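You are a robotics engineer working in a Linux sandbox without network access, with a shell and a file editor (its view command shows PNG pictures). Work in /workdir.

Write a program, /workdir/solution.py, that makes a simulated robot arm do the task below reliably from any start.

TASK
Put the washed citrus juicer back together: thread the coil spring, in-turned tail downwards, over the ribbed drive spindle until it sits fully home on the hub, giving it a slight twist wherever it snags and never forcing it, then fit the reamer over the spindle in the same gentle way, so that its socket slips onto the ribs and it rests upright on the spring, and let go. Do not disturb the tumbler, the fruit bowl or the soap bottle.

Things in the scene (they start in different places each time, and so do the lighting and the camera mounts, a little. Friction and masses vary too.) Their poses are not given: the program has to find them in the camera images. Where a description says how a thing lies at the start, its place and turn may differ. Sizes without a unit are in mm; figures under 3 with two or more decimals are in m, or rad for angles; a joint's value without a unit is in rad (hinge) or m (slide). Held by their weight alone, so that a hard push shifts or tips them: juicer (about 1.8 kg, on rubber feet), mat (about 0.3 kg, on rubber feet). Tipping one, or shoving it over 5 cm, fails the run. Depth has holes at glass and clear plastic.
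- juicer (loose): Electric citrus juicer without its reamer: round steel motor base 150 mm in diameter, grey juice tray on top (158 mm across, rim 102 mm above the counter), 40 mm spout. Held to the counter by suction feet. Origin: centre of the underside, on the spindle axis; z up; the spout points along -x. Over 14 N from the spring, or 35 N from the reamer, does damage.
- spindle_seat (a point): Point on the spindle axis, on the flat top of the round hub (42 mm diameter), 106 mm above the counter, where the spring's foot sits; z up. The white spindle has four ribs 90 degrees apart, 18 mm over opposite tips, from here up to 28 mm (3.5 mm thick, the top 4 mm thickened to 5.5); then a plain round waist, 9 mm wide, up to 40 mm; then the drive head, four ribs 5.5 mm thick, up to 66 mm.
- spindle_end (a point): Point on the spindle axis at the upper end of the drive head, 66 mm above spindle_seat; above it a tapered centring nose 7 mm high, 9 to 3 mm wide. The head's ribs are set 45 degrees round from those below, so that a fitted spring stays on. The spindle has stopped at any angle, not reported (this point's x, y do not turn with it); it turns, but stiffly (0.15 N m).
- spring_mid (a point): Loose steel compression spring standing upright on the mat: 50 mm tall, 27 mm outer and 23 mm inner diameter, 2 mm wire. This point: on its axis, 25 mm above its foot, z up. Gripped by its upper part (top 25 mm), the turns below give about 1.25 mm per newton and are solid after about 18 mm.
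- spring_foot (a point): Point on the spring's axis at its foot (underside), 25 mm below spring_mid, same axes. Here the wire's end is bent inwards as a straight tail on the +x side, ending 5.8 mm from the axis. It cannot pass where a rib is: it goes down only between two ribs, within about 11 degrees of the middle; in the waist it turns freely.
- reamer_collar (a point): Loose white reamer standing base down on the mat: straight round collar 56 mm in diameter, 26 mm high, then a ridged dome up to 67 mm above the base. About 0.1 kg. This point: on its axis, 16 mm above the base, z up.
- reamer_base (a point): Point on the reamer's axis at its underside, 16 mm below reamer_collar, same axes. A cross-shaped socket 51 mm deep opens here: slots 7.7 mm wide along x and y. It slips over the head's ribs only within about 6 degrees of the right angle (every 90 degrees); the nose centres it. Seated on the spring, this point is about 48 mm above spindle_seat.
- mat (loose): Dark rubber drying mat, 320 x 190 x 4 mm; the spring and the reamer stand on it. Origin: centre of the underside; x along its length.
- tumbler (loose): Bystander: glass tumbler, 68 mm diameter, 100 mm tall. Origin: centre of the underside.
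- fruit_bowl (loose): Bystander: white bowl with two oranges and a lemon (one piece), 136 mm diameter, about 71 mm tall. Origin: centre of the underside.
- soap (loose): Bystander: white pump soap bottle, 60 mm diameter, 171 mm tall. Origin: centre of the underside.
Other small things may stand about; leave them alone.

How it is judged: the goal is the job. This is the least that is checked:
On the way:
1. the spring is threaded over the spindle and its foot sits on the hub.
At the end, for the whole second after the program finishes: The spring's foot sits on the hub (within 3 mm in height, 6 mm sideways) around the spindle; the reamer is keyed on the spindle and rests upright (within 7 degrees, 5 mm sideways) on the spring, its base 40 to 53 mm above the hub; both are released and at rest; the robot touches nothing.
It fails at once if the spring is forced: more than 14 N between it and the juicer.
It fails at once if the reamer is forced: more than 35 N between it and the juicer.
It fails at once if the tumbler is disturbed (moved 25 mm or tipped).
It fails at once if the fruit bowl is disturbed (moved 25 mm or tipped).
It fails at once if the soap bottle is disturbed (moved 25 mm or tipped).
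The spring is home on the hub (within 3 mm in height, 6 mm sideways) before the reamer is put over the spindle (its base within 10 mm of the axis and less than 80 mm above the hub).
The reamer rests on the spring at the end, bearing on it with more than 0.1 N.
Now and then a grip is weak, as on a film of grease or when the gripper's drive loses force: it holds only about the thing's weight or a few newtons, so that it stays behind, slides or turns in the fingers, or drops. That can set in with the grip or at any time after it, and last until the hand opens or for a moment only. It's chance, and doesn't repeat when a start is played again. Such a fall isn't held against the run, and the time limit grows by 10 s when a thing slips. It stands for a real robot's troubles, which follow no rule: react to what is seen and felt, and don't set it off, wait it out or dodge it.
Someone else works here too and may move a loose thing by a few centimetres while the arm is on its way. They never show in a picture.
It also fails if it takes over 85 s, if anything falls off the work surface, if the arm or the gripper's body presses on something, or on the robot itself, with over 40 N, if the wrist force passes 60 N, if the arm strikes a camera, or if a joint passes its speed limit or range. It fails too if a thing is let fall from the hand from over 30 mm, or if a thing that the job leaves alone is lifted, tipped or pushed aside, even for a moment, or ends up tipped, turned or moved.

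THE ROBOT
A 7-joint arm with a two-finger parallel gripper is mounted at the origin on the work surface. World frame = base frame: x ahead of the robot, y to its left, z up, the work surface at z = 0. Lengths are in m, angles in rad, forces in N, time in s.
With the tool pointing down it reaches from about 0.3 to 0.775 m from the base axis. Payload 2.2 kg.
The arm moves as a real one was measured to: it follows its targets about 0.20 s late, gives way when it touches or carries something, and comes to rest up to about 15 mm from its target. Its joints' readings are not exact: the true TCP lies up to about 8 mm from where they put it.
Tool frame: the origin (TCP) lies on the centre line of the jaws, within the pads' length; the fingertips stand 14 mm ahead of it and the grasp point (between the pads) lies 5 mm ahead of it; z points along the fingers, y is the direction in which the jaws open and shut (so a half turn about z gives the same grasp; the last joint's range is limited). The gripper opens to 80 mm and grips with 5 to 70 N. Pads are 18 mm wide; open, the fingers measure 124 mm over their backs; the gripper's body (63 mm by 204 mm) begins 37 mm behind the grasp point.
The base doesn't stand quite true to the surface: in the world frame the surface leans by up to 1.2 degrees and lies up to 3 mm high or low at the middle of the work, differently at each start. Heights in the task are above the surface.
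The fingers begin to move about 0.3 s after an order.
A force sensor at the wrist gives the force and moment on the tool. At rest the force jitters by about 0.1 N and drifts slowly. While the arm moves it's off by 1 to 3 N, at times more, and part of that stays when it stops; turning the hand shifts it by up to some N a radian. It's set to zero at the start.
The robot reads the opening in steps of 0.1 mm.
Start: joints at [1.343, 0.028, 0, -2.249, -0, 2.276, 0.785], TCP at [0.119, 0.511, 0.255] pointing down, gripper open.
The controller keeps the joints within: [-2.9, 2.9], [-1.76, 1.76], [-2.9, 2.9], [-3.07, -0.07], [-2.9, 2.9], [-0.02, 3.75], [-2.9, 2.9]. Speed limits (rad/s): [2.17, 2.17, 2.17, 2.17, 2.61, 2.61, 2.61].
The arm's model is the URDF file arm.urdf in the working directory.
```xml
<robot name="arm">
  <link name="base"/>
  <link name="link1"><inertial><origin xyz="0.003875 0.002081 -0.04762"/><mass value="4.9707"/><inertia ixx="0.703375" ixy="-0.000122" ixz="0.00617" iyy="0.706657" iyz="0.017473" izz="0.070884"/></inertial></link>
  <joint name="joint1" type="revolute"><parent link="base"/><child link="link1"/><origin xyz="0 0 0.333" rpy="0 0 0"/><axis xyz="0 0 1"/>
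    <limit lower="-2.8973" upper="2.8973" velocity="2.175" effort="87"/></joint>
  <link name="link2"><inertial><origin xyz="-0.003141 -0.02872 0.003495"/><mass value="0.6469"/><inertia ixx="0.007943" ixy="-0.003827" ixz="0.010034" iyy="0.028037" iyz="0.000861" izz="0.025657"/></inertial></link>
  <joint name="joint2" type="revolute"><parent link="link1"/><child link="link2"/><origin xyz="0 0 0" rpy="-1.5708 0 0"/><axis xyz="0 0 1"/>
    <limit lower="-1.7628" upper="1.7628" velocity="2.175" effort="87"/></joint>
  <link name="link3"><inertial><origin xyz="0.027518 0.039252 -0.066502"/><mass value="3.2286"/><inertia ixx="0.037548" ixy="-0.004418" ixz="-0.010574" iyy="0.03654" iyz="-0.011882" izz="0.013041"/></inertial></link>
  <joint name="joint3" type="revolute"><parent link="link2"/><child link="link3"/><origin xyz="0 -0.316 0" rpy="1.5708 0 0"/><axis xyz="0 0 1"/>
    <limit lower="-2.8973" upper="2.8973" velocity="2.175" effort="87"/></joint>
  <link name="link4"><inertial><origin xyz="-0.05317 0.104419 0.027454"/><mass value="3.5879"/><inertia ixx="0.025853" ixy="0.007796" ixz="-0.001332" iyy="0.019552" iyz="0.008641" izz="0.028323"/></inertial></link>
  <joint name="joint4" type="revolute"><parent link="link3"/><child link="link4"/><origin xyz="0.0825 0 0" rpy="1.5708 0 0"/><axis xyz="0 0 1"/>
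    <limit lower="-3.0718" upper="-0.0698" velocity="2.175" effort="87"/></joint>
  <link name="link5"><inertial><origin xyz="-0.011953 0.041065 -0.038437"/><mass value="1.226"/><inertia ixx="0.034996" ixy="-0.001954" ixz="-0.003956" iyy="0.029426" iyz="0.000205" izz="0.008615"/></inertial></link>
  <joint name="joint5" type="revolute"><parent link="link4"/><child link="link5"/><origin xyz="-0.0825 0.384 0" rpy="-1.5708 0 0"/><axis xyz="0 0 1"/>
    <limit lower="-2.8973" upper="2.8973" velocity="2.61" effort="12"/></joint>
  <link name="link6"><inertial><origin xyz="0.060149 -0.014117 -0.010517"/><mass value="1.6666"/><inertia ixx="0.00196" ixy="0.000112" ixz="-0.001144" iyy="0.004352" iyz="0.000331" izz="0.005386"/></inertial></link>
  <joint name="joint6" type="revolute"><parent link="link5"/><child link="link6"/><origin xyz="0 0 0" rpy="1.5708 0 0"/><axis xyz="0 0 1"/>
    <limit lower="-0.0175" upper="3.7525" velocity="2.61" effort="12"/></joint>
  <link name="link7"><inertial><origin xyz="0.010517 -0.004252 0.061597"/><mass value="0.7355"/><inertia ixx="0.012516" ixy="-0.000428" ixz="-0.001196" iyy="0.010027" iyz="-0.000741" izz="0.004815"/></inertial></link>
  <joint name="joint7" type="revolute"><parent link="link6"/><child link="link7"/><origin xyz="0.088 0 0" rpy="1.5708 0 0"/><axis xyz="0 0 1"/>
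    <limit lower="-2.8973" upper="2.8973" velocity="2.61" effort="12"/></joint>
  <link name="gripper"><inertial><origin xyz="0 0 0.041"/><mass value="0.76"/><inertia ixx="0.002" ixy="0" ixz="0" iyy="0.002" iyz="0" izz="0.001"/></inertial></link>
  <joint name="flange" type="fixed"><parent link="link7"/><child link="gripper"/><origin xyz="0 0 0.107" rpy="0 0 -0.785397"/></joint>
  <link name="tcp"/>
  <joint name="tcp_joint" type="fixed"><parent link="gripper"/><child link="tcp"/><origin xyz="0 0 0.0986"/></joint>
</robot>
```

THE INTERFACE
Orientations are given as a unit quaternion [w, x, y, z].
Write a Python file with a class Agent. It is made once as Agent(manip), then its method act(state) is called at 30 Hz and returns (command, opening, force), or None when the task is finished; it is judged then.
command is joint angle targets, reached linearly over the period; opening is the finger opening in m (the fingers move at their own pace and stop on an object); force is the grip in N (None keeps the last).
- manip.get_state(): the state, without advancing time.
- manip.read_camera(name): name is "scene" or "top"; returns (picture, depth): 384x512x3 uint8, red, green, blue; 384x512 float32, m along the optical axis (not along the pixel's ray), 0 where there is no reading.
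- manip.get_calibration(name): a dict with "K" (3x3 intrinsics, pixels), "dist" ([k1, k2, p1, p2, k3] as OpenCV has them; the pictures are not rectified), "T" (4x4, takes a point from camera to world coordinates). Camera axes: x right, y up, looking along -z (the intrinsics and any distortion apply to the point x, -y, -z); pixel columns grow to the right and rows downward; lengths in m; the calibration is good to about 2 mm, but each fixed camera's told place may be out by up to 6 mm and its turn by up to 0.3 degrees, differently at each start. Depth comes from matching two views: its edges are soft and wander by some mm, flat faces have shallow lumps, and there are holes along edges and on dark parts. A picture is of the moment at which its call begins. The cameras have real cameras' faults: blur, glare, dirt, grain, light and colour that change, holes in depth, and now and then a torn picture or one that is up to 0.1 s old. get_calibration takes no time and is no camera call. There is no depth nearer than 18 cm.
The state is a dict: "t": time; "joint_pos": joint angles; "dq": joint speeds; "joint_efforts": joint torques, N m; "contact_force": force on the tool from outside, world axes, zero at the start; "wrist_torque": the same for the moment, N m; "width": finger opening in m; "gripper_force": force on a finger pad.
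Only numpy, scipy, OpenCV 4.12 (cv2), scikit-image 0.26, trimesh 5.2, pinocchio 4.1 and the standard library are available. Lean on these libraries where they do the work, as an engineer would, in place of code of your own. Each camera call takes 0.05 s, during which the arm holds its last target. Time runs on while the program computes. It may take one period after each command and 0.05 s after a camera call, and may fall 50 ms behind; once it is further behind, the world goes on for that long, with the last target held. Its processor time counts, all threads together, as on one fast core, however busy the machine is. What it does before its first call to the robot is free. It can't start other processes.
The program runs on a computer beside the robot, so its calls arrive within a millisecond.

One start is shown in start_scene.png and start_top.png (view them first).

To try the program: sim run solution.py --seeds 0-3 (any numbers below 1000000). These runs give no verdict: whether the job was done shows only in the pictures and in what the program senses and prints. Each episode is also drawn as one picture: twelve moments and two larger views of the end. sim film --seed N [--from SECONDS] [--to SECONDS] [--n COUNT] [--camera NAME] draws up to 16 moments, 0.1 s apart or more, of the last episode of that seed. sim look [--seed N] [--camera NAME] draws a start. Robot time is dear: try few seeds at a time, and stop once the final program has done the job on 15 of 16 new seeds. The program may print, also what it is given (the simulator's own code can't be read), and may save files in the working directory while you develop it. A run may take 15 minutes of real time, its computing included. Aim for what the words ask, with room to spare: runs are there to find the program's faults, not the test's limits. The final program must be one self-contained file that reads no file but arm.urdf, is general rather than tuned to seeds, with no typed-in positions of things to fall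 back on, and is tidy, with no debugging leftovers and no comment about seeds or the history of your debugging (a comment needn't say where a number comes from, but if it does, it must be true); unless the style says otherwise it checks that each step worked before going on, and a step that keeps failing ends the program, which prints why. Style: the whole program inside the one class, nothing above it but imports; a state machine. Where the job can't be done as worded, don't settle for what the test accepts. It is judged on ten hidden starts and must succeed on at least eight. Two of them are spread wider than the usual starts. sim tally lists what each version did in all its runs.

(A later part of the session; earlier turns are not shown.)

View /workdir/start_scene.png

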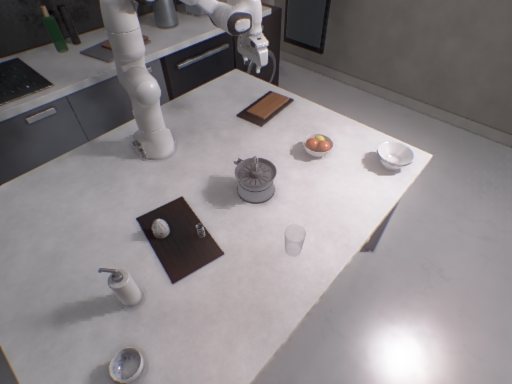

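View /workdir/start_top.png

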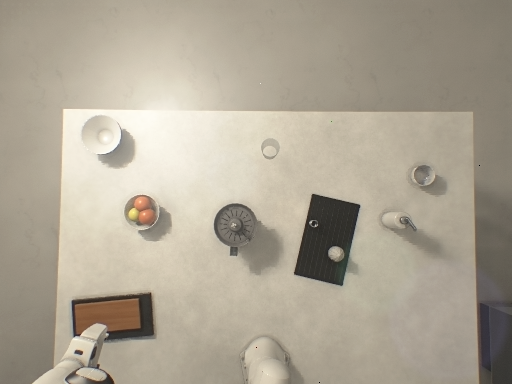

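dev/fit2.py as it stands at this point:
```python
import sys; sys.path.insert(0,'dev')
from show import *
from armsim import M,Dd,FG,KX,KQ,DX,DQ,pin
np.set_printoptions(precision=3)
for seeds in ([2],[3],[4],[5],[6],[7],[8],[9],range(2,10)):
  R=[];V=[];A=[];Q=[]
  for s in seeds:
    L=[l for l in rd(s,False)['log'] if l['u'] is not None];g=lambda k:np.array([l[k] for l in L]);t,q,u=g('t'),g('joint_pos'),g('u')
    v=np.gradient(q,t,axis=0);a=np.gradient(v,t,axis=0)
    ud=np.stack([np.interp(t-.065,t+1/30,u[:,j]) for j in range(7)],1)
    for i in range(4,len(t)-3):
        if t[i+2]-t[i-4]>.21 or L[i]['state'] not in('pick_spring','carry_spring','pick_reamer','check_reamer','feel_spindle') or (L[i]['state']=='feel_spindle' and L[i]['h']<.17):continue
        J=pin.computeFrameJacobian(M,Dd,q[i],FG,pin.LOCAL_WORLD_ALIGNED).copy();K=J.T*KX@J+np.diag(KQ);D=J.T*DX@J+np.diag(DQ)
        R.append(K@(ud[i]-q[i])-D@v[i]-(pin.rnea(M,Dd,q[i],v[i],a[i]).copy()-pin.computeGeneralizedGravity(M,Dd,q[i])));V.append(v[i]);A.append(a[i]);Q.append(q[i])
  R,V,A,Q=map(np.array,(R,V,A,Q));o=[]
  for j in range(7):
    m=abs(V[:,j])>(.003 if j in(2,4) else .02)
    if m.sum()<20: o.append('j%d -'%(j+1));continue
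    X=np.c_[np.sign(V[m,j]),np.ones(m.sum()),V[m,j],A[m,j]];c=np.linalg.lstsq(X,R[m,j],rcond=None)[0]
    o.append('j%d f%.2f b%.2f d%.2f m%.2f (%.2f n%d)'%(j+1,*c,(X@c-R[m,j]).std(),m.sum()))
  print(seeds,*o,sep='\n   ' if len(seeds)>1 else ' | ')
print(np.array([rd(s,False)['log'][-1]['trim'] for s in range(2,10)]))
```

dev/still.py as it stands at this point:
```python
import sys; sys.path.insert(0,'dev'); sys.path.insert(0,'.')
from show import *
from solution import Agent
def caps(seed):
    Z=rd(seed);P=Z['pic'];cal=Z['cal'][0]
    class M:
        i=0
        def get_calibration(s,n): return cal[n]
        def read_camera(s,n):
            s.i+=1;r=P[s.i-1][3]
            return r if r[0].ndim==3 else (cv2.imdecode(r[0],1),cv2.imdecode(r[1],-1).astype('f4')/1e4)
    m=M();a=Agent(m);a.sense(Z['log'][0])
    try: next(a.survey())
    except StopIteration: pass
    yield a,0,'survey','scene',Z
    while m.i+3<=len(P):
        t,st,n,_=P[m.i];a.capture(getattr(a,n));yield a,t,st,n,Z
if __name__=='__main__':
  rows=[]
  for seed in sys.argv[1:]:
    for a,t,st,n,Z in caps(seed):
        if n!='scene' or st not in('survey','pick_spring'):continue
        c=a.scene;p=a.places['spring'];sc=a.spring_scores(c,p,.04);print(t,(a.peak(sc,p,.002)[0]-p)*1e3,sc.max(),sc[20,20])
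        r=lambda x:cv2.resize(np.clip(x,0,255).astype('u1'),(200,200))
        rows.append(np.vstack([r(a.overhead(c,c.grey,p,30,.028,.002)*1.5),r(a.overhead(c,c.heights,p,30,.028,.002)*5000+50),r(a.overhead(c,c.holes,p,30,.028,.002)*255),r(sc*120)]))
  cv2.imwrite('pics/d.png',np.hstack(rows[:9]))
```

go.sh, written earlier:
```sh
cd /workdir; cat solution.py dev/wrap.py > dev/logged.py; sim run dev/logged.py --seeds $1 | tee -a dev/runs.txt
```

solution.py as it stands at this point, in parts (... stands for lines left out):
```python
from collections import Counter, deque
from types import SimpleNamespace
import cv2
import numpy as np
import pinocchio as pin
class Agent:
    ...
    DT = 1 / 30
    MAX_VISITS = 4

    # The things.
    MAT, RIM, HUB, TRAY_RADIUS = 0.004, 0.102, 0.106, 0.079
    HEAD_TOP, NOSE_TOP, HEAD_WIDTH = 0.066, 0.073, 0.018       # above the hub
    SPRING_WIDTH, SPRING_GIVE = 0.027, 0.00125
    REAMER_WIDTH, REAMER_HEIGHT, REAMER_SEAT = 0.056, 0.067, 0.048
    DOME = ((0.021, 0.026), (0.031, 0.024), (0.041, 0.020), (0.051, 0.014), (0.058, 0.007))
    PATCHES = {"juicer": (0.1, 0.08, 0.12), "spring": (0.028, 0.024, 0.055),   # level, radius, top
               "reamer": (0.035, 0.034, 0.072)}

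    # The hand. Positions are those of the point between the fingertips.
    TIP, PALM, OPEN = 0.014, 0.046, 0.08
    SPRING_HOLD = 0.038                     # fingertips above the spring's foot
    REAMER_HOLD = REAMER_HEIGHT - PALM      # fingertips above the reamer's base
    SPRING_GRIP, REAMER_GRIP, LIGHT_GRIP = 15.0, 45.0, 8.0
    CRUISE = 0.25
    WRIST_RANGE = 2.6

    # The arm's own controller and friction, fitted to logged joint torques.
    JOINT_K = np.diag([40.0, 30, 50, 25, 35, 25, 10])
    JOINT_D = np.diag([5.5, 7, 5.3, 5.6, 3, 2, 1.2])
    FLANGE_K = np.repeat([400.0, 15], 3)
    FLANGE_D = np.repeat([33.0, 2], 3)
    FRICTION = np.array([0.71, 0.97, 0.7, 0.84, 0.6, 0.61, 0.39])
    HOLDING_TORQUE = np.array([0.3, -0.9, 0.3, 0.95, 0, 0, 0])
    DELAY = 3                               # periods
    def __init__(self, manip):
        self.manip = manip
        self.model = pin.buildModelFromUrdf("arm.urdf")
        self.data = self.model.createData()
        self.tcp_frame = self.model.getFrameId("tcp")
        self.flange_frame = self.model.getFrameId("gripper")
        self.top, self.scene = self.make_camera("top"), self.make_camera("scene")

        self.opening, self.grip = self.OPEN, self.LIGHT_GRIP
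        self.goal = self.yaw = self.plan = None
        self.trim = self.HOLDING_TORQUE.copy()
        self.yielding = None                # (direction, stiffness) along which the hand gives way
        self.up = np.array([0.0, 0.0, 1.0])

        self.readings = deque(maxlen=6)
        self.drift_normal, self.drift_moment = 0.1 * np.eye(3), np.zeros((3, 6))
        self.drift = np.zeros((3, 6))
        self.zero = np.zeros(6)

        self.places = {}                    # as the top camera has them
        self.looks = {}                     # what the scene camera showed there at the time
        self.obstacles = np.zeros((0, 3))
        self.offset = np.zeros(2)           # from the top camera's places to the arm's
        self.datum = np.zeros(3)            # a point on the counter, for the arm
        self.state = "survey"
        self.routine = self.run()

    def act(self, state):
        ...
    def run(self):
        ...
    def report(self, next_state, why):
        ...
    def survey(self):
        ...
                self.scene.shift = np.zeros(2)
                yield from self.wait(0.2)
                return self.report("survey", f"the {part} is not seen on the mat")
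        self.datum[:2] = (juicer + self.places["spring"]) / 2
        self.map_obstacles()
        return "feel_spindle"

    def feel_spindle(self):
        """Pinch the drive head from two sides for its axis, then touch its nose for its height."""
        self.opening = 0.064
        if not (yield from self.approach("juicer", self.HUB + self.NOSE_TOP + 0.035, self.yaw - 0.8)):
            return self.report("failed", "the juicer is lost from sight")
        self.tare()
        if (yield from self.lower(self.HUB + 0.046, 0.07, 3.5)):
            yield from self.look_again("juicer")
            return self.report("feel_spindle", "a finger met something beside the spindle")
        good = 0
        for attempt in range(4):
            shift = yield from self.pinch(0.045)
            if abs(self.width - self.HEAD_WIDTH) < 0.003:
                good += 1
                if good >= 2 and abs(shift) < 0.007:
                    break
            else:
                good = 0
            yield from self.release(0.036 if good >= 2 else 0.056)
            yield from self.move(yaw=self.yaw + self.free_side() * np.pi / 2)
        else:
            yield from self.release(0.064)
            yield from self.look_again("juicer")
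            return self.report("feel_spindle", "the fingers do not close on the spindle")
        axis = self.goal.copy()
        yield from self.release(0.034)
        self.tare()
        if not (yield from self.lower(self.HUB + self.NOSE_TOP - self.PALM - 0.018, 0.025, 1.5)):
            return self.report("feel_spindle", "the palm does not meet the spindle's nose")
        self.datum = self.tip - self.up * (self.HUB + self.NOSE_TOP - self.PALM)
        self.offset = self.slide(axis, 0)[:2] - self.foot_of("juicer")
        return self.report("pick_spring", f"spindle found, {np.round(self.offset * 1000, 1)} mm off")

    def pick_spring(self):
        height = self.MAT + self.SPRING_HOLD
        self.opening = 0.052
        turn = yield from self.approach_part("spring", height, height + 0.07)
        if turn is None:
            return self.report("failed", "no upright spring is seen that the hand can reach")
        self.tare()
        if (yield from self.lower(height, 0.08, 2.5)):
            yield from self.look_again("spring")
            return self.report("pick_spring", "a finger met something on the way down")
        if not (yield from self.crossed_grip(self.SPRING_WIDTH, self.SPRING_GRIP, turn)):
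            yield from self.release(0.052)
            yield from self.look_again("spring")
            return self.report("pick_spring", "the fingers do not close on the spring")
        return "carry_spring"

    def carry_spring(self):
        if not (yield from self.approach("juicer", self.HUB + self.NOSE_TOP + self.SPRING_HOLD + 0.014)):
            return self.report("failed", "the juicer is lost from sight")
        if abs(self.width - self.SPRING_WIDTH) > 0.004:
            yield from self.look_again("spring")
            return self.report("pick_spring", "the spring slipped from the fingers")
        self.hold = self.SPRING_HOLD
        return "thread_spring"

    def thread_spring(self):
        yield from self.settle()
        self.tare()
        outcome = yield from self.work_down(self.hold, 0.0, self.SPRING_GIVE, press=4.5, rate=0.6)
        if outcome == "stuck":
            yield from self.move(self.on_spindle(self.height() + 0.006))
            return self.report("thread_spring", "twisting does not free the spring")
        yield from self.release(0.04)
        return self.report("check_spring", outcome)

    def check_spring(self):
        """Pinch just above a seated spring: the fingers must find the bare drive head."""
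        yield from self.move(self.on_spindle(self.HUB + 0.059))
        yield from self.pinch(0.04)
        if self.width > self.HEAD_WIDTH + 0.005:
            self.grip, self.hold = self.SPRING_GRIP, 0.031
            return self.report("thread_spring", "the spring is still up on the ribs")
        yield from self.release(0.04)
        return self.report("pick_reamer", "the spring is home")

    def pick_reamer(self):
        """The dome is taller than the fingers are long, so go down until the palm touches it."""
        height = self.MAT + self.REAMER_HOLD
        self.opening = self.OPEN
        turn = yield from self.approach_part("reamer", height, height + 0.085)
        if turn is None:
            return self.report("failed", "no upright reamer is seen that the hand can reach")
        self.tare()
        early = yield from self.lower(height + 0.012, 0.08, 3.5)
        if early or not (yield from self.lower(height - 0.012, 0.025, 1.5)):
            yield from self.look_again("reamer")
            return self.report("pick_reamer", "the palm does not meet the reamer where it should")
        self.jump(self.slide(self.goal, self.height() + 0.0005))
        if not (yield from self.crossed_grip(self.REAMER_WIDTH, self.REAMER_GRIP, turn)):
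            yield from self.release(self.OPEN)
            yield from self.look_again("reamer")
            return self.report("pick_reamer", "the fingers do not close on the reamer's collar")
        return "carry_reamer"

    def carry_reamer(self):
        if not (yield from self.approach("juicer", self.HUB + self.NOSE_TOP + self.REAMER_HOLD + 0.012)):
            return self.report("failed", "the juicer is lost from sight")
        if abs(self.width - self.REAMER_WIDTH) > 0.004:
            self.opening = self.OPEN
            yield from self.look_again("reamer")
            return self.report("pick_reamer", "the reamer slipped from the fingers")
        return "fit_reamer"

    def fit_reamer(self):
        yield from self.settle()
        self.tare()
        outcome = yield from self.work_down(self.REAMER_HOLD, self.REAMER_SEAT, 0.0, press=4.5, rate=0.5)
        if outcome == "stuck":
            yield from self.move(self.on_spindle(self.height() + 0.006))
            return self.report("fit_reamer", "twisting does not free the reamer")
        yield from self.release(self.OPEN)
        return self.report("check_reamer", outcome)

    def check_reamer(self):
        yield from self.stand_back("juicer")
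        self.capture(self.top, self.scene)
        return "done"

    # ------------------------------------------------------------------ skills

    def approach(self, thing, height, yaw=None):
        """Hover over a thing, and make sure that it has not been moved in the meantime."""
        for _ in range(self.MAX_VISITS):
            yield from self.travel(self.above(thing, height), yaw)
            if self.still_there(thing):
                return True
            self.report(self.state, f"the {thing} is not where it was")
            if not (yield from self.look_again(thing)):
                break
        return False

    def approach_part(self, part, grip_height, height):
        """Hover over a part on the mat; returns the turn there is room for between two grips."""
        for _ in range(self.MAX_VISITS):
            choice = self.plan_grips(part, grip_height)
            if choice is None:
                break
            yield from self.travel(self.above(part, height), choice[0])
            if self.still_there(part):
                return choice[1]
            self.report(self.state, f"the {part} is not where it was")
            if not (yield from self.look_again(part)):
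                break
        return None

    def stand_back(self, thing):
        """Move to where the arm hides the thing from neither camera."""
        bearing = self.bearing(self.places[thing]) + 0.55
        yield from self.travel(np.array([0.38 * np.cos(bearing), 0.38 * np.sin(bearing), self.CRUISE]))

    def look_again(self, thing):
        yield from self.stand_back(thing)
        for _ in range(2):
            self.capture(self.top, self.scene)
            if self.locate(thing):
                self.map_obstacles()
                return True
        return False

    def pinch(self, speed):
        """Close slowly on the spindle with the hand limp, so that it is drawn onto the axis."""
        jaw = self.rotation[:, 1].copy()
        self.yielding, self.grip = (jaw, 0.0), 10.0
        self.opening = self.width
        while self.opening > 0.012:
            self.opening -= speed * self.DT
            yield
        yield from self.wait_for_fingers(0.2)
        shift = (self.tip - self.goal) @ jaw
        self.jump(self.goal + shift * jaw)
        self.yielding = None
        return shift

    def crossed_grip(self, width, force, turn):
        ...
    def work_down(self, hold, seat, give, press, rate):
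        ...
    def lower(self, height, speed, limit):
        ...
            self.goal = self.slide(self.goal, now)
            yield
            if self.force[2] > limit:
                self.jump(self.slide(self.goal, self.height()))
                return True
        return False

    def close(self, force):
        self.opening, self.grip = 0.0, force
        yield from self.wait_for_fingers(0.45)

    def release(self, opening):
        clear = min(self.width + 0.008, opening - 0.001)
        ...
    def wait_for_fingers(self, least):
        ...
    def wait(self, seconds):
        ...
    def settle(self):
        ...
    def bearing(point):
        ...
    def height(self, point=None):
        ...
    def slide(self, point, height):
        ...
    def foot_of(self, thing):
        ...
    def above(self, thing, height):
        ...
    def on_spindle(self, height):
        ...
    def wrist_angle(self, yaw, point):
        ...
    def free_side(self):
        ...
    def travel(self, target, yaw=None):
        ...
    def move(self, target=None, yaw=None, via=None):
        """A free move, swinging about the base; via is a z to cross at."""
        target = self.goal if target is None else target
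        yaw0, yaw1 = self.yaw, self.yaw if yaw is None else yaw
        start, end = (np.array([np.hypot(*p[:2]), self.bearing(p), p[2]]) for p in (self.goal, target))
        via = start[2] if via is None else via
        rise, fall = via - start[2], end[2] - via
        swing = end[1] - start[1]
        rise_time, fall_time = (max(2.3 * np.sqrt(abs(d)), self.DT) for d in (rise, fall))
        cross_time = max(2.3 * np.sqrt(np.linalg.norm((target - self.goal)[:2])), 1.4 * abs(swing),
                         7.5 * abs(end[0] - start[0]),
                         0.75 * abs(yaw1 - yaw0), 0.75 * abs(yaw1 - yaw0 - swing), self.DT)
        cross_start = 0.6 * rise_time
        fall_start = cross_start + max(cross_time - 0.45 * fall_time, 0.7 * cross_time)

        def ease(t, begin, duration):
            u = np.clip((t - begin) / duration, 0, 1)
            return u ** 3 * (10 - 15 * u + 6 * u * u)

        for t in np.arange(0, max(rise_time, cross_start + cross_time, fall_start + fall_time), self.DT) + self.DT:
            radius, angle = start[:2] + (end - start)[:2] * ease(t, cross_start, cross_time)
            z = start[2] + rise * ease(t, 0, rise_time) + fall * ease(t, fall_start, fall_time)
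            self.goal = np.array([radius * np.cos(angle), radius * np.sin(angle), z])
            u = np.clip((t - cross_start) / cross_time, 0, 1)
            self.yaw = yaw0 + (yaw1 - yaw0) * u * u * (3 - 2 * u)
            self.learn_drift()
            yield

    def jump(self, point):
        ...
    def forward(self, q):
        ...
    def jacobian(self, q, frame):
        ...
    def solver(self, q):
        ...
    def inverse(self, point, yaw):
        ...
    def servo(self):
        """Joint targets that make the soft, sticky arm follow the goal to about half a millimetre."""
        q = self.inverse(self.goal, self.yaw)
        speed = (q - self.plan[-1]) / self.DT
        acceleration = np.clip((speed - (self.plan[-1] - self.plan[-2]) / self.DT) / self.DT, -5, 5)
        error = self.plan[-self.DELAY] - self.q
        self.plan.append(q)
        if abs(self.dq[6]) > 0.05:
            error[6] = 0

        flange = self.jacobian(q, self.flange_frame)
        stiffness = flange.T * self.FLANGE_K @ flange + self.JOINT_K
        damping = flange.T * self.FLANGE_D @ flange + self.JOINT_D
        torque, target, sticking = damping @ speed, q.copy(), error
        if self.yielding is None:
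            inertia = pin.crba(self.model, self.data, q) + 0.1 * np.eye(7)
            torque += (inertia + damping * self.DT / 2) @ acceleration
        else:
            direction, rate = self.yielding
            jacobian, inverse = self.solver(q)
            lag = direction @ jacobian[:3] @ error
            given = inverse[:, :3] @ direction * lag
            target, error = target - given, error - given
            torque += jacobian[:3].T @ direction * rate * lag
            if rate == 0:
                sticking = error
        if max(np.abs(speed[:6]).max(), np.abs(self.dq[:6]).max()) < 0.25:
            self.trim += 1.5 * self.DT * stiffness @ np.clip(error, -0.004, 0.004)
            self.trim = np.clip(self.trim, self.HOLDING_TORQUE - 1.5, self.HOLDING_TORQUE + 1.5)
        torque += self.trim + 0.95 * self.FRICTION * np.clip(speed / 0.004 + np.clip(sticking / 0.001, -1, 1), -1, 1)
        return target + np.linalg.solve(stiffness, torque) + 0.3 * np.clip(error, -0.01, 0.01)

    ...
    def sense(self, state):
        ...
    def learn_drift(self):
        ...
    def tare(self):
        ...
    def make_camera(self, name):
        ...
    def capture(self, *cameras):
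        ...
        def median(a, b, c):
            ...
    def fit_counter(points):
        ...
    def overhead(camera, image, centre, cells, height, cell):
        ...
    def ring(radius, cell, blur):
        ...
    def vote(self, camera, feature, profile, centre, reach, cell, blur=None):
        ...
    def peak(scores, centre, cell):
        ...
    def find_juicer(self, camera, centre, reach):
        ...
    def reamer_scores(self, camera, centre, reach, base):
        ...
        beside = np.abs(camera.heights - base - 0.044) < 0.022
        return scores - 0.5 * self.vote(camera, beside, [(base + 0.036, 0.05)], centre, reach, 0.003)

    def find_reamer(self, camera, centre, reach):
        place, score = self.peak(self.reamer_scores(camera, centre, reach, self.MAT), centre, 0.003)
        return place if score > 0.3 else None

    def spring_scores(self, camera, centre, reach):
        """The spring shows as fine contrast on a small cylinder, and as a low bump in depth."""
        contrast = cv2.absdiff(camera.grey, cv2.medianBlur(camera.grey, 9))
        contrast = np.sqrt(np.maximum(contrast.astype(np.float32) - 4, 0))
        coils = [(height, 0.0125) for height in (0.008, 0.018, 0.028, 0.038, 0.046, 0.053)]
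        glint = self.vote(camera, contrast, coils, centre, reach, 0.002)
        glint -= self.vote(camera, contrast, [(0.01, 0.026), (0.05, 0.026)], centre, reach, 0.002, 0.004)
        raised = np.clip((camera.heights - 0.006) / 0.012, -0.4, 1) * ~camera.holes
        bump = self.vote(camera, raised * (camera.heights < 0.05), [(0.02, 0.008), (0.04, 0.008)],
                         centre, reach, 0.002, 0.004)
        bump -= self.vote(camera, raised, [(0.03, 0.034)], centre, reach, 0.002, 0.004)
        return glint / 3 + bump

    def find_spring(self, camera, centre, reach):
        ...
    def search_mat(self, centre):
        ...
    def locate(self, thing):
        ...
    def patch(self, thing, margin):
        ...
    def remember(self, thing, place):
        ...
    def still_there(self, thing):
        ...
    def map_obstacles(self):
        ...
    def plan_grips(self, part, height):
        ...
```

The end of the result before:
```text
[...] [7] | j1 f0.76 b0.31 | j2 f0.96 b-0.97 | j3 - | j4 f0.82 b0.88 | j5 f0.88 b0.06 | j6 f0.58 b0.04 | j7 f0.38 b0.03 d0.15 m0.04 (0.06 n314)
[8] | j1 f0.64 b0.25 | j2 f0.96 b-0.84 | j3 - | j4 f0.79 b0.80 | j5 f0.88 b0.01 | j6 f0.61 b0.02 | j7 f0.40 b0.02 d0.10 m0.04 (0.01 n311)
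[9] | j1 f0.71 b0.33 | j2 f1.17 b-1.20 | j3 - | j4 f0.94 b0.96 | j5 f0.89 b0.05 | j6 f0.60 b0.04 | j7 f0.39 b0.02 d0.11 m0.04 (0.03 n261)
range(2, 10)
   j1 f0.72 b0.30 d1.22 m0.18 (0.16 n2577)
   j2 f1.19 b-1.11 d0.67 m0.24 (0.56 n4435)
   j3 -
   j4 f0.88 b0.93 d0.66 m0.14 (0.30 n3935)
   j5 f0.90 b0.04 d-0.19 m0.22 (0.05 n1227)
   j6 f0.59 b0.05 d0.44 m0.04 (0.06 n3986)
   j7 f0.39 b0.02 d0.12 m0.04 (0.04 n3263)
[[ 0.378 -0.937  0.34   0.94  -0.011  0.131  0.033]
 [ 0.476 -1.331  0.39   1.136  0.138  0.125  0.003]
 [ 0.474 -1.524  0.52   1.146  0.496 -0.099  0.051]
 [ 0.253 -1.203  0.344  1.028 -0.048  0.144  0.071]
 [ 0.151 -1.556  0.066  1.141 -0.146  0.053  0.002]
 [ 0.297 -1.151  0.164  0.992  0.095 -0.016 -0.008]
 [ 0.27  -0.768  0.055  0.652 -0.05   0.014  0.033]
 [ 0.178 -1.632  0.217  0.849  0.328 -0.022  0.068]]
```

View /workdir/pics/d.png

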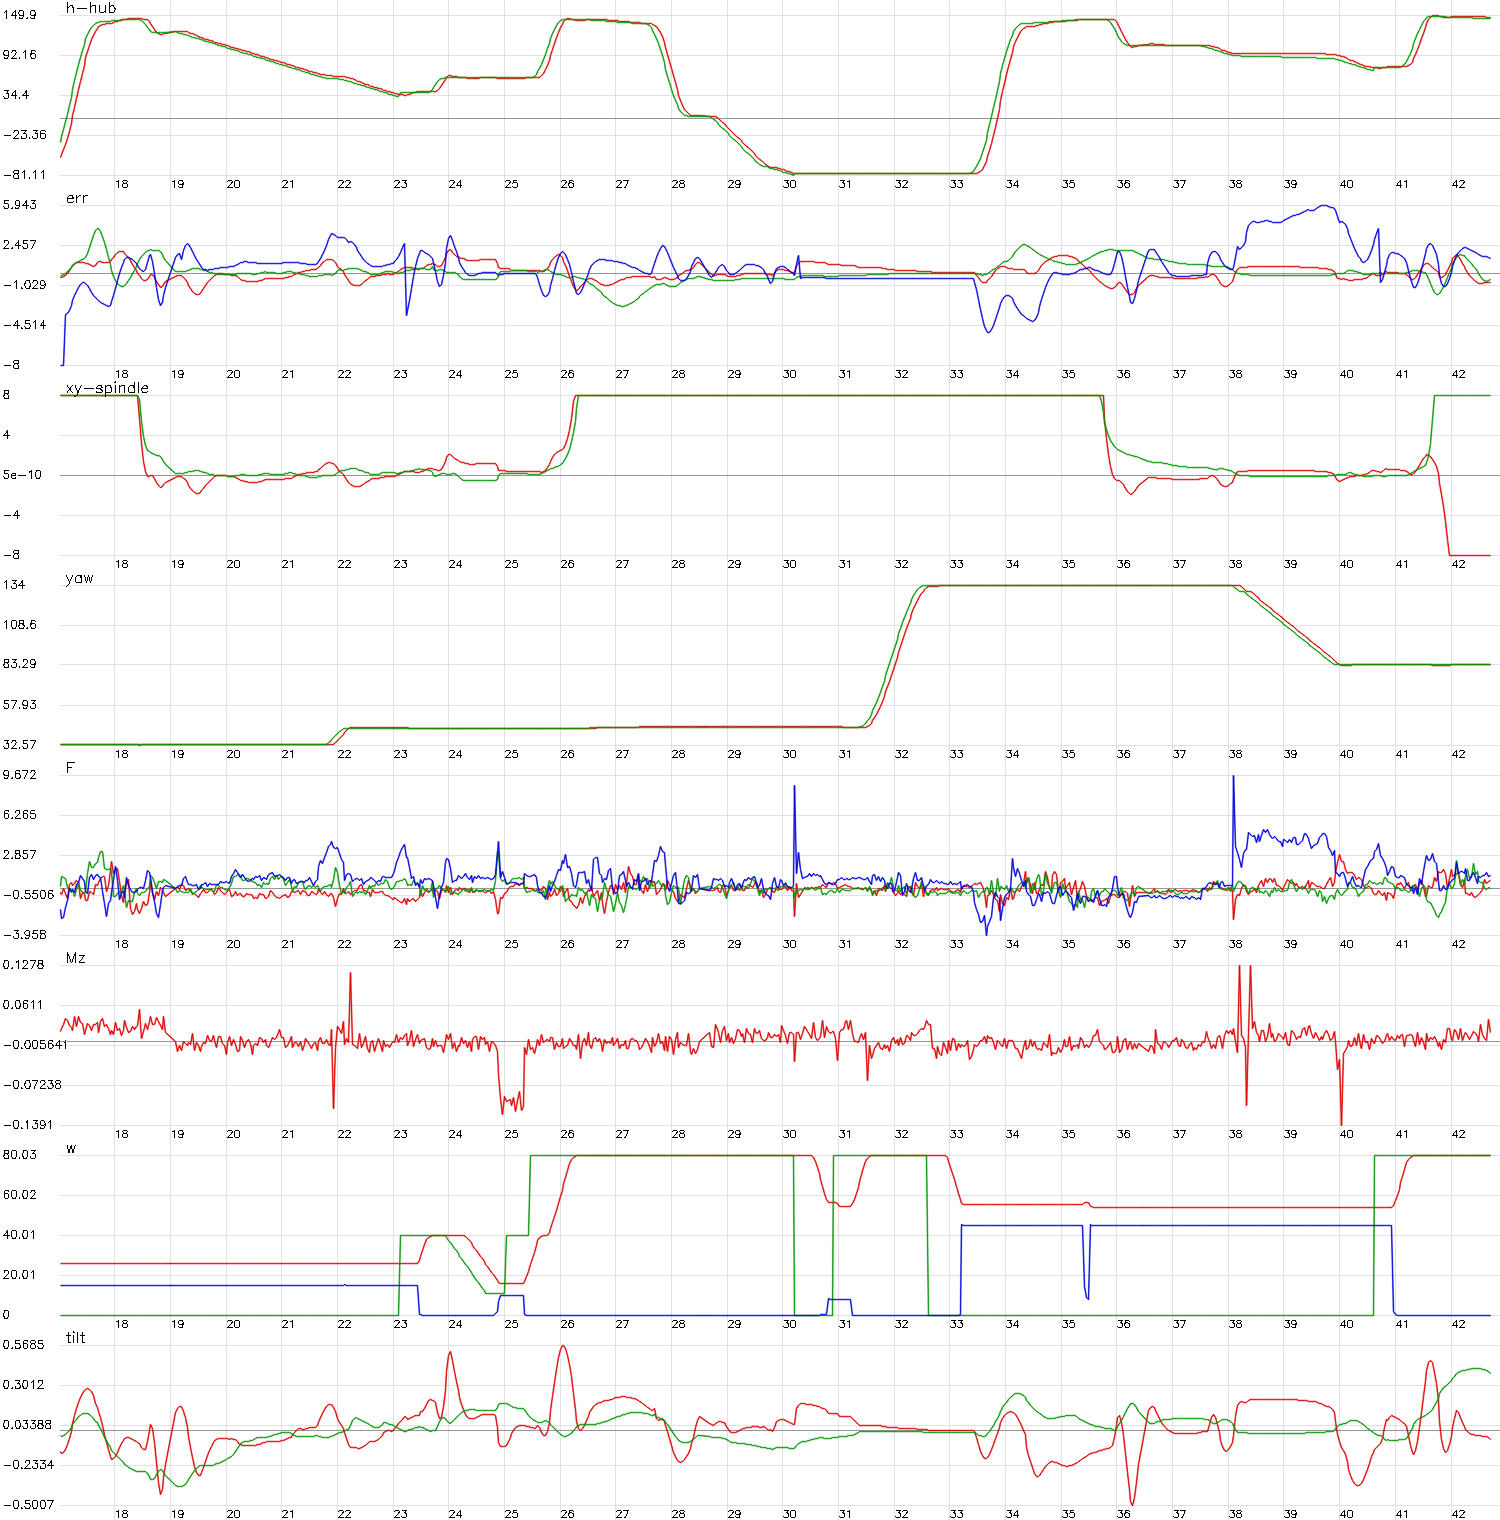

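```bash
cd /workdir; cat >> dev/fit2.py <<'E'
G=np.array([pin.computeGeneralizedGravity(M,Dd,q).copy() for q in Q])
for j in (1,3):
    m=(abs(V[:,j])>.02)&(abs(V[:,j])<.7);sg=np.sign(V[m,j])
    X=np.c_[sg,sg*abs(G[m,j]),np.ones(m.sum()),G[m,j],V[m,j],A[m,j]];c=np.linalg.lstsq(X,R[m,j],rcond=None)[0];print(j+1,c,(X@c-R[m,j]).std(),G[m,j].min(),G[m,j].max())
E
python3 dev/fit2.py | tail -2
```

```text
2 [ 0.219  0.029 -0.553  0.018  0.753  0.157] 0.45969302420003344 -50.5393302099254 -13.413654033094918
4 [-0.139  0.051 -0.302  0.059  0.594  0.163] 0.28643904999003184 14.470094309715266 22.687021593125234
```

```bash
cd /workdir; python3 - <<'E'
s=open('solution.py').read()
def rep(a,b):
    global s
    assert s.count(a)==1,(s.count(a),a)
    s=s.replace(a,b)
def between(a,b,new):
    global s
    i=s.index(a);j=s.index(b,i);s=s[:i]+new+s[j:]
between("    SPRING_HOLD = 0.038","    CRUISE","""    SPRING_HOLD = 0.032                     # fingertips above the spring's foot
    REAMER_HOLD = REAMER_HEIGHT - PALM      # fingertips above the reamer's base
    SPRING_GRIP, REAMER_GRIP, LIGHT_GRIP = 25.0, 45.0, 10.0
    PRESS = 4.5                             # the most that a part is pushed down with
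""")
between("    JOINT_D =","    DELAY","""    JOINT_D = np.diag([6.5, 7.7, 5.3, 6.2, 3, 2.4, 1.3])
    FLANGE_K = np.repeat([400.0, 15], 3)
    FLANGE_D = np.repeat([33.0, 2], 3)
    ROTOR_INERTIA = np.diag([0.16, 0.16, 0.16, 0.16, 0.1, 0.05, 0.05])
    FRICTION = np.array([0.72, 0.22, 0.7, 0.87, 0.89, 0.6, 0.39])
    FRICTION_PER_LOAD = np.array([0, 0.029, 0, 0, 0, 0, 0])
    HOLDING_TORQUE = np.array([0.3, -0.55, 0.3, 0.93, 0.04, 0.05, 0.02])
    HOLDING_PER_LOAD = np.array([0, 0.018, 0, 0, 0, 0, 0])
""")
rep("+ 0.1 * np.eye(7)","+ self.ROTOR_INERTIA")
between("        torque += self.trim + 0.95","        return target +","""        load = pin.computeGeneralizedGravity(self.model, self.data, q)
        friction = self.FRICTION + self.FRICTION_PER_LOAD * np.abs(load)
        sense = np.clip(speed / 0.004 + np.clip(sticking / 0.001, -1, 1), -1, 1)
        torque += self.trim + self.HOLDING_PER_LOAD * load + 0.95 * friction * sense
""")
rep("""        self.state = "survey"
""","""        self.hold = None                    # fingertips above the held part's underside
        self.regripped = False
        self.state = "survey"
""")
between("    def feel_spindle(self):","    # ------------------------------------------------------------------ skills",'''    def feel_spindle(self):
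        """Pinch the drive head from two sides for its axis, then touch its nose for its height."""
        self.opening = 0.07
        if not (yield from self.approach("juicer", self.HUB + self.NOSE_TOP + 0.022, self.yaw - 0.5)):
            return self.report("failed", "the juicer is lost from sight")
        blocked = yield from self.lower(self.HUB + 0.046, 0.06)
        yield from self.wait(0.2)
        if blocked or not self.still_there("juicer"):
            yield from self.look_again("juicer")
            return self.report("feel_spindle", "the spindle is not between the fingers")
        centred = yield from self.centre_on_spindle()
        yield from self.release(0.04)
        if not (centred and self.still_there("juicer")):
            yield from self.look_again("juicer")
            return self.report("feel_spindle", "the pinches do not agree with the pictures")
        axis, touch = self.goal.copy(), self.HUB + self.NOSE_TOP - self.PALM
        self.tare()
        if not (yield from self.lower(touch - 0.016, 0.02)) or self.height() > touch + 0.015:
            return self.report("feel_spindle", "the palm does not meet the spindle's nose")
        self.datum = self.tip - self.up * touch
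        self.offset = self.slide(axis, 0)[:2] - self.foot_of("juicer")
        return self.report("pick_spring", "the spindle is found")

    def pick_spring(self):
        height = self.MAT + self.SPRING_HOLD
        self.opening = 0.058
        turn = yield from self.approach_part("spring", height, height + 0.04)
        if turn is None:
            return self.report("failed", "no upright spring is seen that the hand can reach")
        if (yield from self.lower(height, 0.05)):
            yield from self.look_again("spring")
            return self.report("pick_spring", "a finger met something on the way down")
        if not (yield from self.crossed_grip(self.SPRING_WIDTH, self.SPRING_GRIP, turn, lift=0.004)):
            yield from self.release(0.058)
            yield from self.look_again("spring")
            return self.report("pick_spring", "the fingers do not close on the spring")
        self.hold, self.regripped = self.SPRING_HOLD, False
        return "carry_spring"

    def carry_spring(self):
        if not (yield from self.approach("juicer", self.HUB + self.NOSE_TOP + self.hold + 0.02)):
            return self.report("failed", "the juicer is lost from sight")
        if self.holding(self.SPRING_WIDTH):
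            return "thread_spring"
        self.report(self.state, "the spring slipped from the fingers")
        self.opening = 0.058
        return "pick_spring" if (yield from self.look_again("spring")) else "seek_spring"

    def thread_spring(self):
        outcome, level = yield from self.work_down(
            self.SPRING_WIDTH, self.SPRING_GIVE, seat=0.019, snags=((0.019, 0.047), (0.06, 1)), rate=0.6)
        why = f"{outcome} with the foot {level * 1000:.0f} mm above the hub"
        if outcome == "stuck" and (level < 0.06 or not self.regripped):
            yield from self.regrip(self.SPRING_GRIP)
            return self.report("thread_spring", why)
        if outcome == "stuck":
            yield from self.put_back("spring", 0.058)
            return self.report("pick_spring", why)
        yield from self.release(0.04)
        return self.report("check_spring" if outcome == "seated" else "seek_spring", why)

    def check_spring(self):
        """Pinch just above a seated spring: the fingers must find the bare drive head."""
        yield from self.move(self.on_spindle(self.HUB + 0.058))
        yield from self.pinch()
        if self.holding(self.SPRING_WIDTH):
            self.grip, self.hold = self.SPRING_GRIP, 0.03
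            return self.report("thread_spring", "the spring is still up on the ribs")
        yield from self.release(0.04)
        return self.report("pick_reamer", "the spring is home")

    def seek_spring(self):
        """Feel down the spindle for a spring that was dropped over it."""
        self.opening = 0.05
        yield from self.approach("juicer", self.HUB + self.NOSE_TOP + 0.03)
        for level in (0.058, self.SPRING_HOLD):
            on_top = yield from self.lower(self.HUB + level, 0.03)
            yield from self.pinch()
            if self.holding(self.SPRING_WIDTH) and level == self.SPRING_HOLD:
                yield from self.release(0.04)
                return self.report("check_spring", "the spring fell down the spindle")
            if self.holding(self.SPRING_WIDTH):
                self.grip = self.SPRING_GRIP
                self.hold = self.height() - self.HUB - self.HEAD_TOP if on_top else 0.03
                return self.report("thread_spring", "the spring is caught on the ribs")
            yield from self.release(0.05)
        return self.report("failed", "the spring is neither upright on the mat nor on the spindle")

    def pick_reamer(self):
        """The dome is taller than the fingers are long, so go down until the palm touches it."""
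        height = self.MAT + self.REAMER_HOLD
        self.opening = self.OPEN
        turn = yield from self.approach_part("reamer", height, height + 0.065)
        if turn is None:
            return self.report("failed", "no upright reamer is seen that the hand can reach")
        early = yield from self.lower(height + 0.01, 0.06)
        if early or not (yield from self.lower(height - 0.012, 0.02)):
            yield from self.look_again("reamer")
            return self.report("pick_reamer", "the palm does not meet the reamer where it should")
        if not (yield from self.crossed_grip(self.REAMER_WIDTH, self.REAMER_GRIP, turn)):
            yield from self.release(self.OPEN)
            yield from self.look_again("reamer")
            return self.report("pick_reamer", "the fingers do not close on the reamer's collar")
        self.hold, self.regripped = self.REAMER_HOLD, False
        return "carry_reamer"

    def carry_reamer(self):
        if not (yield from self.approach("juicer", self.HUB + self.NOSE_TOP + self.hold + 0.026)):
            return self.report("failed", "the juicer is lost from sight")
        if self.holding(self.REAMER_WIDTH):
            return "fit_reamer"
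        self.opening = self.OPEN
        return self.report("check_reamer", "the reamer slipped from the fingers")

    def fit_reamer(self):
        outcome, level = yield from self.work_down(
            self.REAMER_WIDTH, 0.0, seat=0.057, snags=((0.064, 1),), rate=0.5)
        why = f"{outcome} with the base {level * 1000:.0f} mm above the hub"
        if outcome == "stuck" and level < 0.07 and not self.regripped:
            yield from self.regrip(self.REAMER_GRIP)
            return self.report("fit_reamer", why)
        if outcome == "stuck" and level > 0.062:
            yield from self.put_back("reamer", self.OPEN)
            return self.report("pick_reamer", why)
        yield from self.release(self.OPEN)
        return self.report("check_reamer", why)

    def check_reamer(self):
        """Stand back and see at what height the reamer is on the spindle, if it is there."""
        yield from self.stand_back("juicer")
        self.capture(self.top, self.scene)
        level = self.reamer_level()
        if level is None and self.locate("reamer"):
            return self.report("pick_reamer", "the reamer is not on the spindle")
        if level is None:
            return self.report("failed", "the reamer is not seen upright anywhere")
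        why = f"the reamer is seen {level * 1000:.0f} mm above the hub"
        return self.report("done" if level < 0.055 else "retake_reamer", why)

    def retake_reamer(self):
        """Feel the height of a reamer left on the spindle, and grip it again if it is too high."""
        self.opening, self.hold = self.OPEN, self.REAMER_HOLD
        yield from self.approach("juicer", self.HUB + self.NOSE_TOP + self.REAMER_HEIGHT + 0.01)
        yield from self.lower(self.HUB + self.hold + 0.085, 0.06)
        touched = yield from self.lower(self.HUB + self.hold + 0.036, 0.02)
        if not touched:
            return self.report("failed", "the reamer is not felt on the spindle")
        if self.height() - self.HUB - self.hold < self.REAMER_SEAT + 0.004:
            yield from self.stand_back("juicer")
            return self.report("done", "the reamer is felt to rest on the spring")
        yield from self.close(self.REAMER_GRIP)
        return self.report("fit_reamer", "the reamer is gripped again")

''')
between("    def pinch(self, speed):","    def close(self, force):",'''    def pinch(self):
        """Close slowly on the spindle with the hand limp, so that it is drawn onto the axis."""
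        jaw = self.rotation[:, 1].copy()
        self.yielding, self.grip = (jaw, 0.0), self.LIGHT_GRIP
        self.opening = self.width
        while self.opening > 0.012:
            self.opening -= 0.04 * self.DT
            yield
        yield from self.wait_for_fingers(0.3)
        shift = (self.tip - self.goal) @ jaw
        self.jump(self.goal + shift * jaw)
        self.yielding = None
        return shift

    def centre_on_spindle(self):
        """Pinch at right angles until two pinches running have the drive head well on the pads."""
        previous = False
        for attempt in range(4):
            if attempt:
                yield from self.release(0.062 if attempt == 1 else 0.05)
                yield from self.move(yaw=self.yaw + self.free_side() * np.pi / 2)
            shift = yield from self.pinch()
            caught = abs(self.width - self.HEAD_WIDTH) < 0.003
            if caught and previous and abs(shift) < 0.007:
                return True
            previous = caught
        return False

    def crossed_grip(self, width, force, turn, lift=0.0):
        """Centre a part with one grip, then take it from the side at right angles.

        A part that would lean rather than slide on the rubber is lifted clear for a moment.
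        """
        wide, spot = self.opening, self.goal.copy()
        if turn:
            yield from self.close(force if lift else self.LIGHT_GRIP)
            if lift:
                yield from self.move(spot + lift * self.up)
                yield from self.wait(0.15)
                yield from self.move(spot)
            yield from self.release(wide)
            yield from self.move(yaw=self.yaw + turn)
        yield from self.settle()
        yield from self.close(force)
        return abs(self.width - width) < 0.004

    def holding(self, width):
        return self.width > 0.8 * width

    def regrip(self, force):
        yield from self.release(self.width + 0.006)
        yield from self.close(force)
        self.regripped = True

    def put_back(self, part, opening):
        yield from self.travel(self.above(part, self.MAT + self.hold + 0.025))
        self.tare()
        yield from self.lower(self.hold - 0.006, 0.025)
        yield from self.release(opening)

    def work_down(self, width, give, seat, snags, rate):
        """Lower the held part along the spindle, twisting while it snags, until it is seated.

        Levels are those of the part's underside above the hub. give: how far it shortens per
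        newton; seat: the level under which only its seat can stop it; snags: the ranges of level
        in which it may be twisted. Returns "seated", "dropped" or "stuck", and the level.
        """
        yield from self.settle()
        if self.height() - self.HUB - self.hold > self.NOSE_TOP + 0.01:
            self.tare()
        side, spin, unwind, bound = self.free_side(), 0.0, 0.0, 0
        snag, snagged_for = None, 0.0
        height, aside = self.height(), np.zeros(2)          # aside: off the axis, in the hand's x and y
        recent = deque([np.zeros(2)] * 3, maxlen=3)
        self.yielding = (self.up, 700.0)
        while True:
            recent.append([self.force[2], self.torque[2]])
            load, moment = np.median(recent, axis=0)
            level = self.height() - self.HUB - self.hold + give * max(load, 0)
            palm_on_nose = self.height() < self.HUB + self.NOSE_TOP - self.PALM + 0.001
            if not self.holding(width):
                outcome = "dropped"
                break
            if palm_on_nose or bound > 1 or level < seat and load > 0.6 * self.PRESS:
                outcome = "seated"
                break
            if snagged_for > 9 or snagged_for > 2 and not any(a < snag < b for a, b in snags):
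                outcome = "stuck"
                break

            if snag is None and load > 0.75 * self.PRESS:
                snag = level
            elif snag is not None and (level < snag - 0.002 or load < 0.35 * self.PRESS):
                if snagged_for * rate > 1.4:
                    aside = (self.tip - self.on_spindle(self.height())) @ self.rotation[:, :2]
                snag = None
            if snag is None:
                snagged_for = max(snagged_for - 3 * self.DT, 0)
            else:
                snagged_for += self.DT

            # A twist that meets a rib's flank is taken back; it then goes on the other way.
            if unwind <= 0 and -side * moment > 0.07 and side * spin > 0:
                side, spin, unwind, bound = -side, 0.0, 0.1, bound + 1
            if side * self.wrist_angle(self.yaw, self.goal) < -self.WRIST_RANGE:
                side = -side
            twist = unwind > 0 or snag is not None and any(a < snag < b for a, b in snags)
            spin += np.clip(side * rate * twist - spin, -0.3, 0.15) if side > 0 else \\
                np.clip(side * rate * twist - spin, -0.15, 0.3)
            unwind -= abs(spin) * self.DT
            self.yaw += spin * self.DT

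            # When a twist past every rib has not freed it, it is off centre: feel about as well.
            reach = 0.0 if snag is None else np.clip(0.002 * (snagged_for * rate - 1.4), 0, 0.005)
            search = reach * np.array([np.sin(4.5 * snagged_for), 0.4 * np.sin(2.8 * snagged_for)])
            push = self.force @ self.rotation[:, :2]
            excess = max(1 - 1.5 / (np.linalg.norm(push) + 1e-6), 0)
            aside = np.clip(aside + 0.003 * excess * push * self.DT, -0.006, 0.006)

            pace = 0.03 if level > self.NOSE_TOP + 0.004 else 0.022
            height += np.clip((0.011 if snag is None else 0.005) * (load - self.PRESS), -pace, pace) * self.DT
            height = max(height, self.height() - 0.012)
            self.goal = self.on_spindle(height) + self.rotation[:, :2] @ (aside + search)
            yield
        self.yielding = None
        self.jump(self.slide(self.goal, self.height()))
        if load > 1 and give:
            yield from self.move(self.goal + self.up * give * (load - 1))
        return outcome, level

    def lower(self, height, speed):
        """Go straight down to a height; stops and returns True on touching something."""
        now, pace = self.height(self.goal), 0.0
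        while now > height:
            pace = min(speed, pace + 0.15 * self.DT, np.sqrt(0.3 * (now - height)) + 0.01)
            now = max(now - pace * self.DT, height)
            self.goal = self.slide(self.goal, now)
            yield
            if self.force[2] > 3.2:
                self.jump(self.slide(self.goal, self.height()))
                return True
        return False

''')
rep("""            if self.still_there(thing):
                return True""","""            if self.still_there(thing):
                yield from self.wait(0.2)
                self.tare()
                return True""")
rep("""            if self.still_there(part):
""","""            if self.still_there(part):
                yield from self.wait(0.2)
                self.tare()
""")
rep("max(2.3 * np.sqrt(abs(d)), self.DT)","max(2.3 * np.sqrt(abs(d)), 0.35 if abs(d) > 0.001 else self.DT)")
rep("""    def spring_scores(""",'''    def reamer_level(self):
        """How far above the hub both cameras put the base of a reamer on the spindle, if any."""
        levels = np.arange(0.036, 0.08, 0.002)
        scores = [np.mean([self.reamer_scores(camera, self.places["juicer"], 0.006, self.HUB + level).max()
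                           for camera in (self.top, self.scene)]) for level in levels]
        self.likeness = np.round(scores, 2)
        return levels[np.argmax(scores)] if max(scores) > 0.25 else None

    def spring_scores(''')
open('solution.py','w').write(s)
E
cat > /tmp/d.py <<'E'
import sys,time; sys.path.insert(0,'dev')
from still import *
for seed in sys.argv[1:]:
    for a,t,st,n,Z in caps(seed):
        if n!='scene' or st not in('check_reamer','survey'):continue
        a.places['juicer']=Z['log'][-1]['places']['juicer'] if t else a.places['juicer'];t0=time.process_time()
        print(seed,st,a.reamer_level(),a.likeness,'%.2f'%(time.process_time()-t0))
E
python3 /tmp/d.py 0 3 4 5 7
```

```text
0 survey None [0. 0. 0. 0. 0. 0. 0. 0. 0. 0. 0. 0. 0. 0. 0. 0. 0. 0. 0. 0. 0. 0.] 1.52
0 check_reamer 0.05000000000000001 [0.3  0.31 0.33 0.37 0.41 0.46 0.49 0.5  0.49 0.44 0.38 0.32 0.27 0.23 0.21 0.18 0.16 0.14 0.12 0.11 0.09 0.08] 1.44
3 survey None [0. 0. 0. 0. 0. 0. 0. 0. 0. 0. 0. 0. 0. 0. 0. 0. 0. 0. 0. 0. 0. 0.] 1.69
3 check_reamer 0.05200000000000001 [0.24 0.26 0.29 0.33 0.37 0.42 0.48 0.53 0.54 0.53 0.48 0.42 0.35 0.29 0.24 0.21 0.18 0.16 0.14 0.12 0.11 0.09] 1.69
4 survey None [0. 0. 0. 0. 0. 0. 0. 0. 0. 0. 0. 0. 0. 0. 0. 0. 0. 0. 0. 0. 0. 0.] 1.57
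4 check_reamer 0.05000000000000001 [0.26 0.28 0.31 0.34 0.37 0.42 0.47 0.5  0.5  0.47 0.42 0.37 0.31 0.25 0.21 0.18 0.15 0.13 0.11 0.1  0.09 0.07] 1.68
5 survey None [0. 0. 0. 0. 0. 0. 0. 0. 0. 0. 0. 0. 0. 0. 0. 0. 0. 0. 0. 0. 0. 0.] 1.77
5 check_reamer 0.05200000000000001 [0.24 0.27 0.3  0.34 0.37 0.42 0.46 0.49 0.5  0.49 0.45 0.4  0.34 0.28 0.24 0.21 0.19 0.16 0.14 0.13 0.11 0.1 ] 1.76
7 survey None [0. 0. 0. 0. 0. 0. 0. 0. 0. 0. 0. 0. 0. 0. 0. 0. 0. 0. 0. 0. 0. 0.] 1.75
7 check_reamer 0.05200000000000001 [0.27 0.29 0.32 0.35 0.39 0.43 0.48 0.52 0.54 0.54 0.5  0.44 0.37 0.3  0.25 0.22 0.19 0.16 0.14 0.12 0.11 0.09] 1.69
```

```bash
cd /workdir; python3 - <<'E'
s=open('solution.py').read()
def rep(a,b):
    global s
    assert s.count(a)==1,(s.count(a),a)
    s=s.replace(a,b)
rep("((0.021, 0.026), (0.031, 0.024), (0.041, 0.020), (0.051, 0.014), (0.058, 0.007))","((0.024, 0.026), (0.034, 0.024), (0.044, 0.020), (0.054, 0.014), (0.061, 0.007))")
rep("levels = np.arange(0.036, 0.08, 0.002)","levels = (self.REAMER_SEAT, (self.REAMER_SEAT + self.HEAD_TOP) / 2, self.HEAD_TOP + 0.003)")
rep("        self.likeness = np.round(scores, 2)\n","")
rep("""np.clip(side * rate * twist - spin, -0.3, 0.15) if side > 0 else \\
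                np.clip(side * rate * twist - spin, -0.15, 0.3)""","np.clip(side * rate * twist - spin, -0.2, 0.2)")
rep('''"stuck" and level < 0.07 and''','''"stuck" and 0.064 < level < 0.07 and''')
rep('''"stuck" and level > 0.062:''','''"stuck" and level > 0.064:''')
rep('''is seen {level * 1000:.0f} mm above the hub"''','''is seen about {level * 1000:.0f} mm above the hub"''')
rep('''"done" if level < 0.055 else''','''"done" if level == self.REAMER_SEAT else''')
open('solution.py','w').write(s)
E
for s in 2 6 8 9; do echo $s; done >/dev/null; bash dev/go.sh 2,6,8,9
```

```text
seed 2: ran (52.81 s, 0.11 s of it while the program computed)
  peaks (forces smoothed over 0.04 s; joint_speed as a share of its limit): {'wrist_N': 5.22, 'joint_speed': 0.76}; upsets: ['juicer was moved 19 mm at 2.4 s']
  printed:
    LOG 17165175
       [still] False ('juicer', array([ 0.016, -0.008]), np.float32(0.91339767), np.float64(0.7920398009950249))
    2.6 s, feel_spindle: the juicer is not where it was -> feel_spindle
    15.7 s, feel_spindle: the spindle is found -> pick_spring
    32.3 s, thread_spring: seated with the foot -1 mm above the hub -> check_spring
    34.2 s, check_spring: the spring is home -> pick_reamer
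    48.9 s, fit_reamer: seated with the base 47 mm above the hub -> check_reamer
    51.0 s, check_reamer: the reamer is seen about 48 mm above the hub -> done
seed 6: ran (49.59 s, 0.07 s of it while the program computed)
  peaks (forces smoothed over 0.04 s; joint_speed as a share of its limit): {'wrist_N': 5.39, 'joint_speed': 0.77}
  printed:
    LOG 17166248
    11.1 s, feel_spindle: the spindle is found -> pick_spring
    28.3 s, thread_spring: seated with the foot 1 mm above the hub -> check_spring
    30.3 s, check_spring: the spring is home -> pick_reamer
    45.7 s, fit_reamer: seated with the base 48 mm above the hub -> check_reamer
    47.8 s, check_reamer: the reamer is seen about 48 mm above the hub -> done
seed 8: ran (56.37 s, 0.12 s of it while the program computed)
  peaks (forces smoothed over 0.04 s; joint_speed as a share of its limit): {'wrist_N': 5.35, 'joint_speed': 0.76}; upsets: ['juicer was moved 16 mm at 3.1 s']
  printed:
    LOG 17166081
       [still] False ('juicer', array([0.00930079, 0.0122324 ]), np.float32(0.89122707), np.float64(0.6720398009950249))
    6.0 s, feel_spindle: the spindle is not between the fingers -> feel_spindle
    16.6 s, feel_spindle: the spindle is found -> pick_spring
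    34.9 s, thread_spring: seated with the foot 2 mm above the hub -> check_spring
    36.8 s, check_spring: the spring is home -> pick_reamer
    52.7 s, fit_reamer: seated with the base 47 mm above the hub -> check_reamer
    54.6 s, check_reamer: the reamer is seen about 48 mm above the hub -> done
seed 9: ran (53.96 s, 0.09 s of it while the program computed)
  peaks (forces smoothed over 0.04 s; joint_speed as a share of its limit): {'wrist_N': 5.72, 'joint_speed': 0.76}; upsets: ['juicer was moved 22 mm at 3.2 s']
  printed:
    LOG 17165274
       [still] False ('juicer', array([-0.016, -0.01 ]), np.float32(0.77289045), np.float64(0.7369154228855721))
    3.4 s, feel_spindle: the juicer is not where it was -> feel_spindle
    15.9 s, feel_spindle: the spindle is found -> pick_spring
    33.6 s, thread_spring: seated with the foot 2 mm above the hub -> check_spring
    35.5 s, check_spring: the spring is home -> pick_reamer
    50.4 s, fit_reamer: seated with the base 47 mm above the hub -> check_reamer
    52.2 s, check_reamer: the reamer is seen about 48 mm above the hub -> done
seed 2 drawn, picture: /workdir/pics/film_26_2.png
seed 6 drawn, picture: /workdir/pics/film_26_6.png
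seed 8 drawn, picture: /workdir/pics/film_26_8.png
seed 9 drawn, picture: /workdir/pics/film_26_9.png
4 run
```

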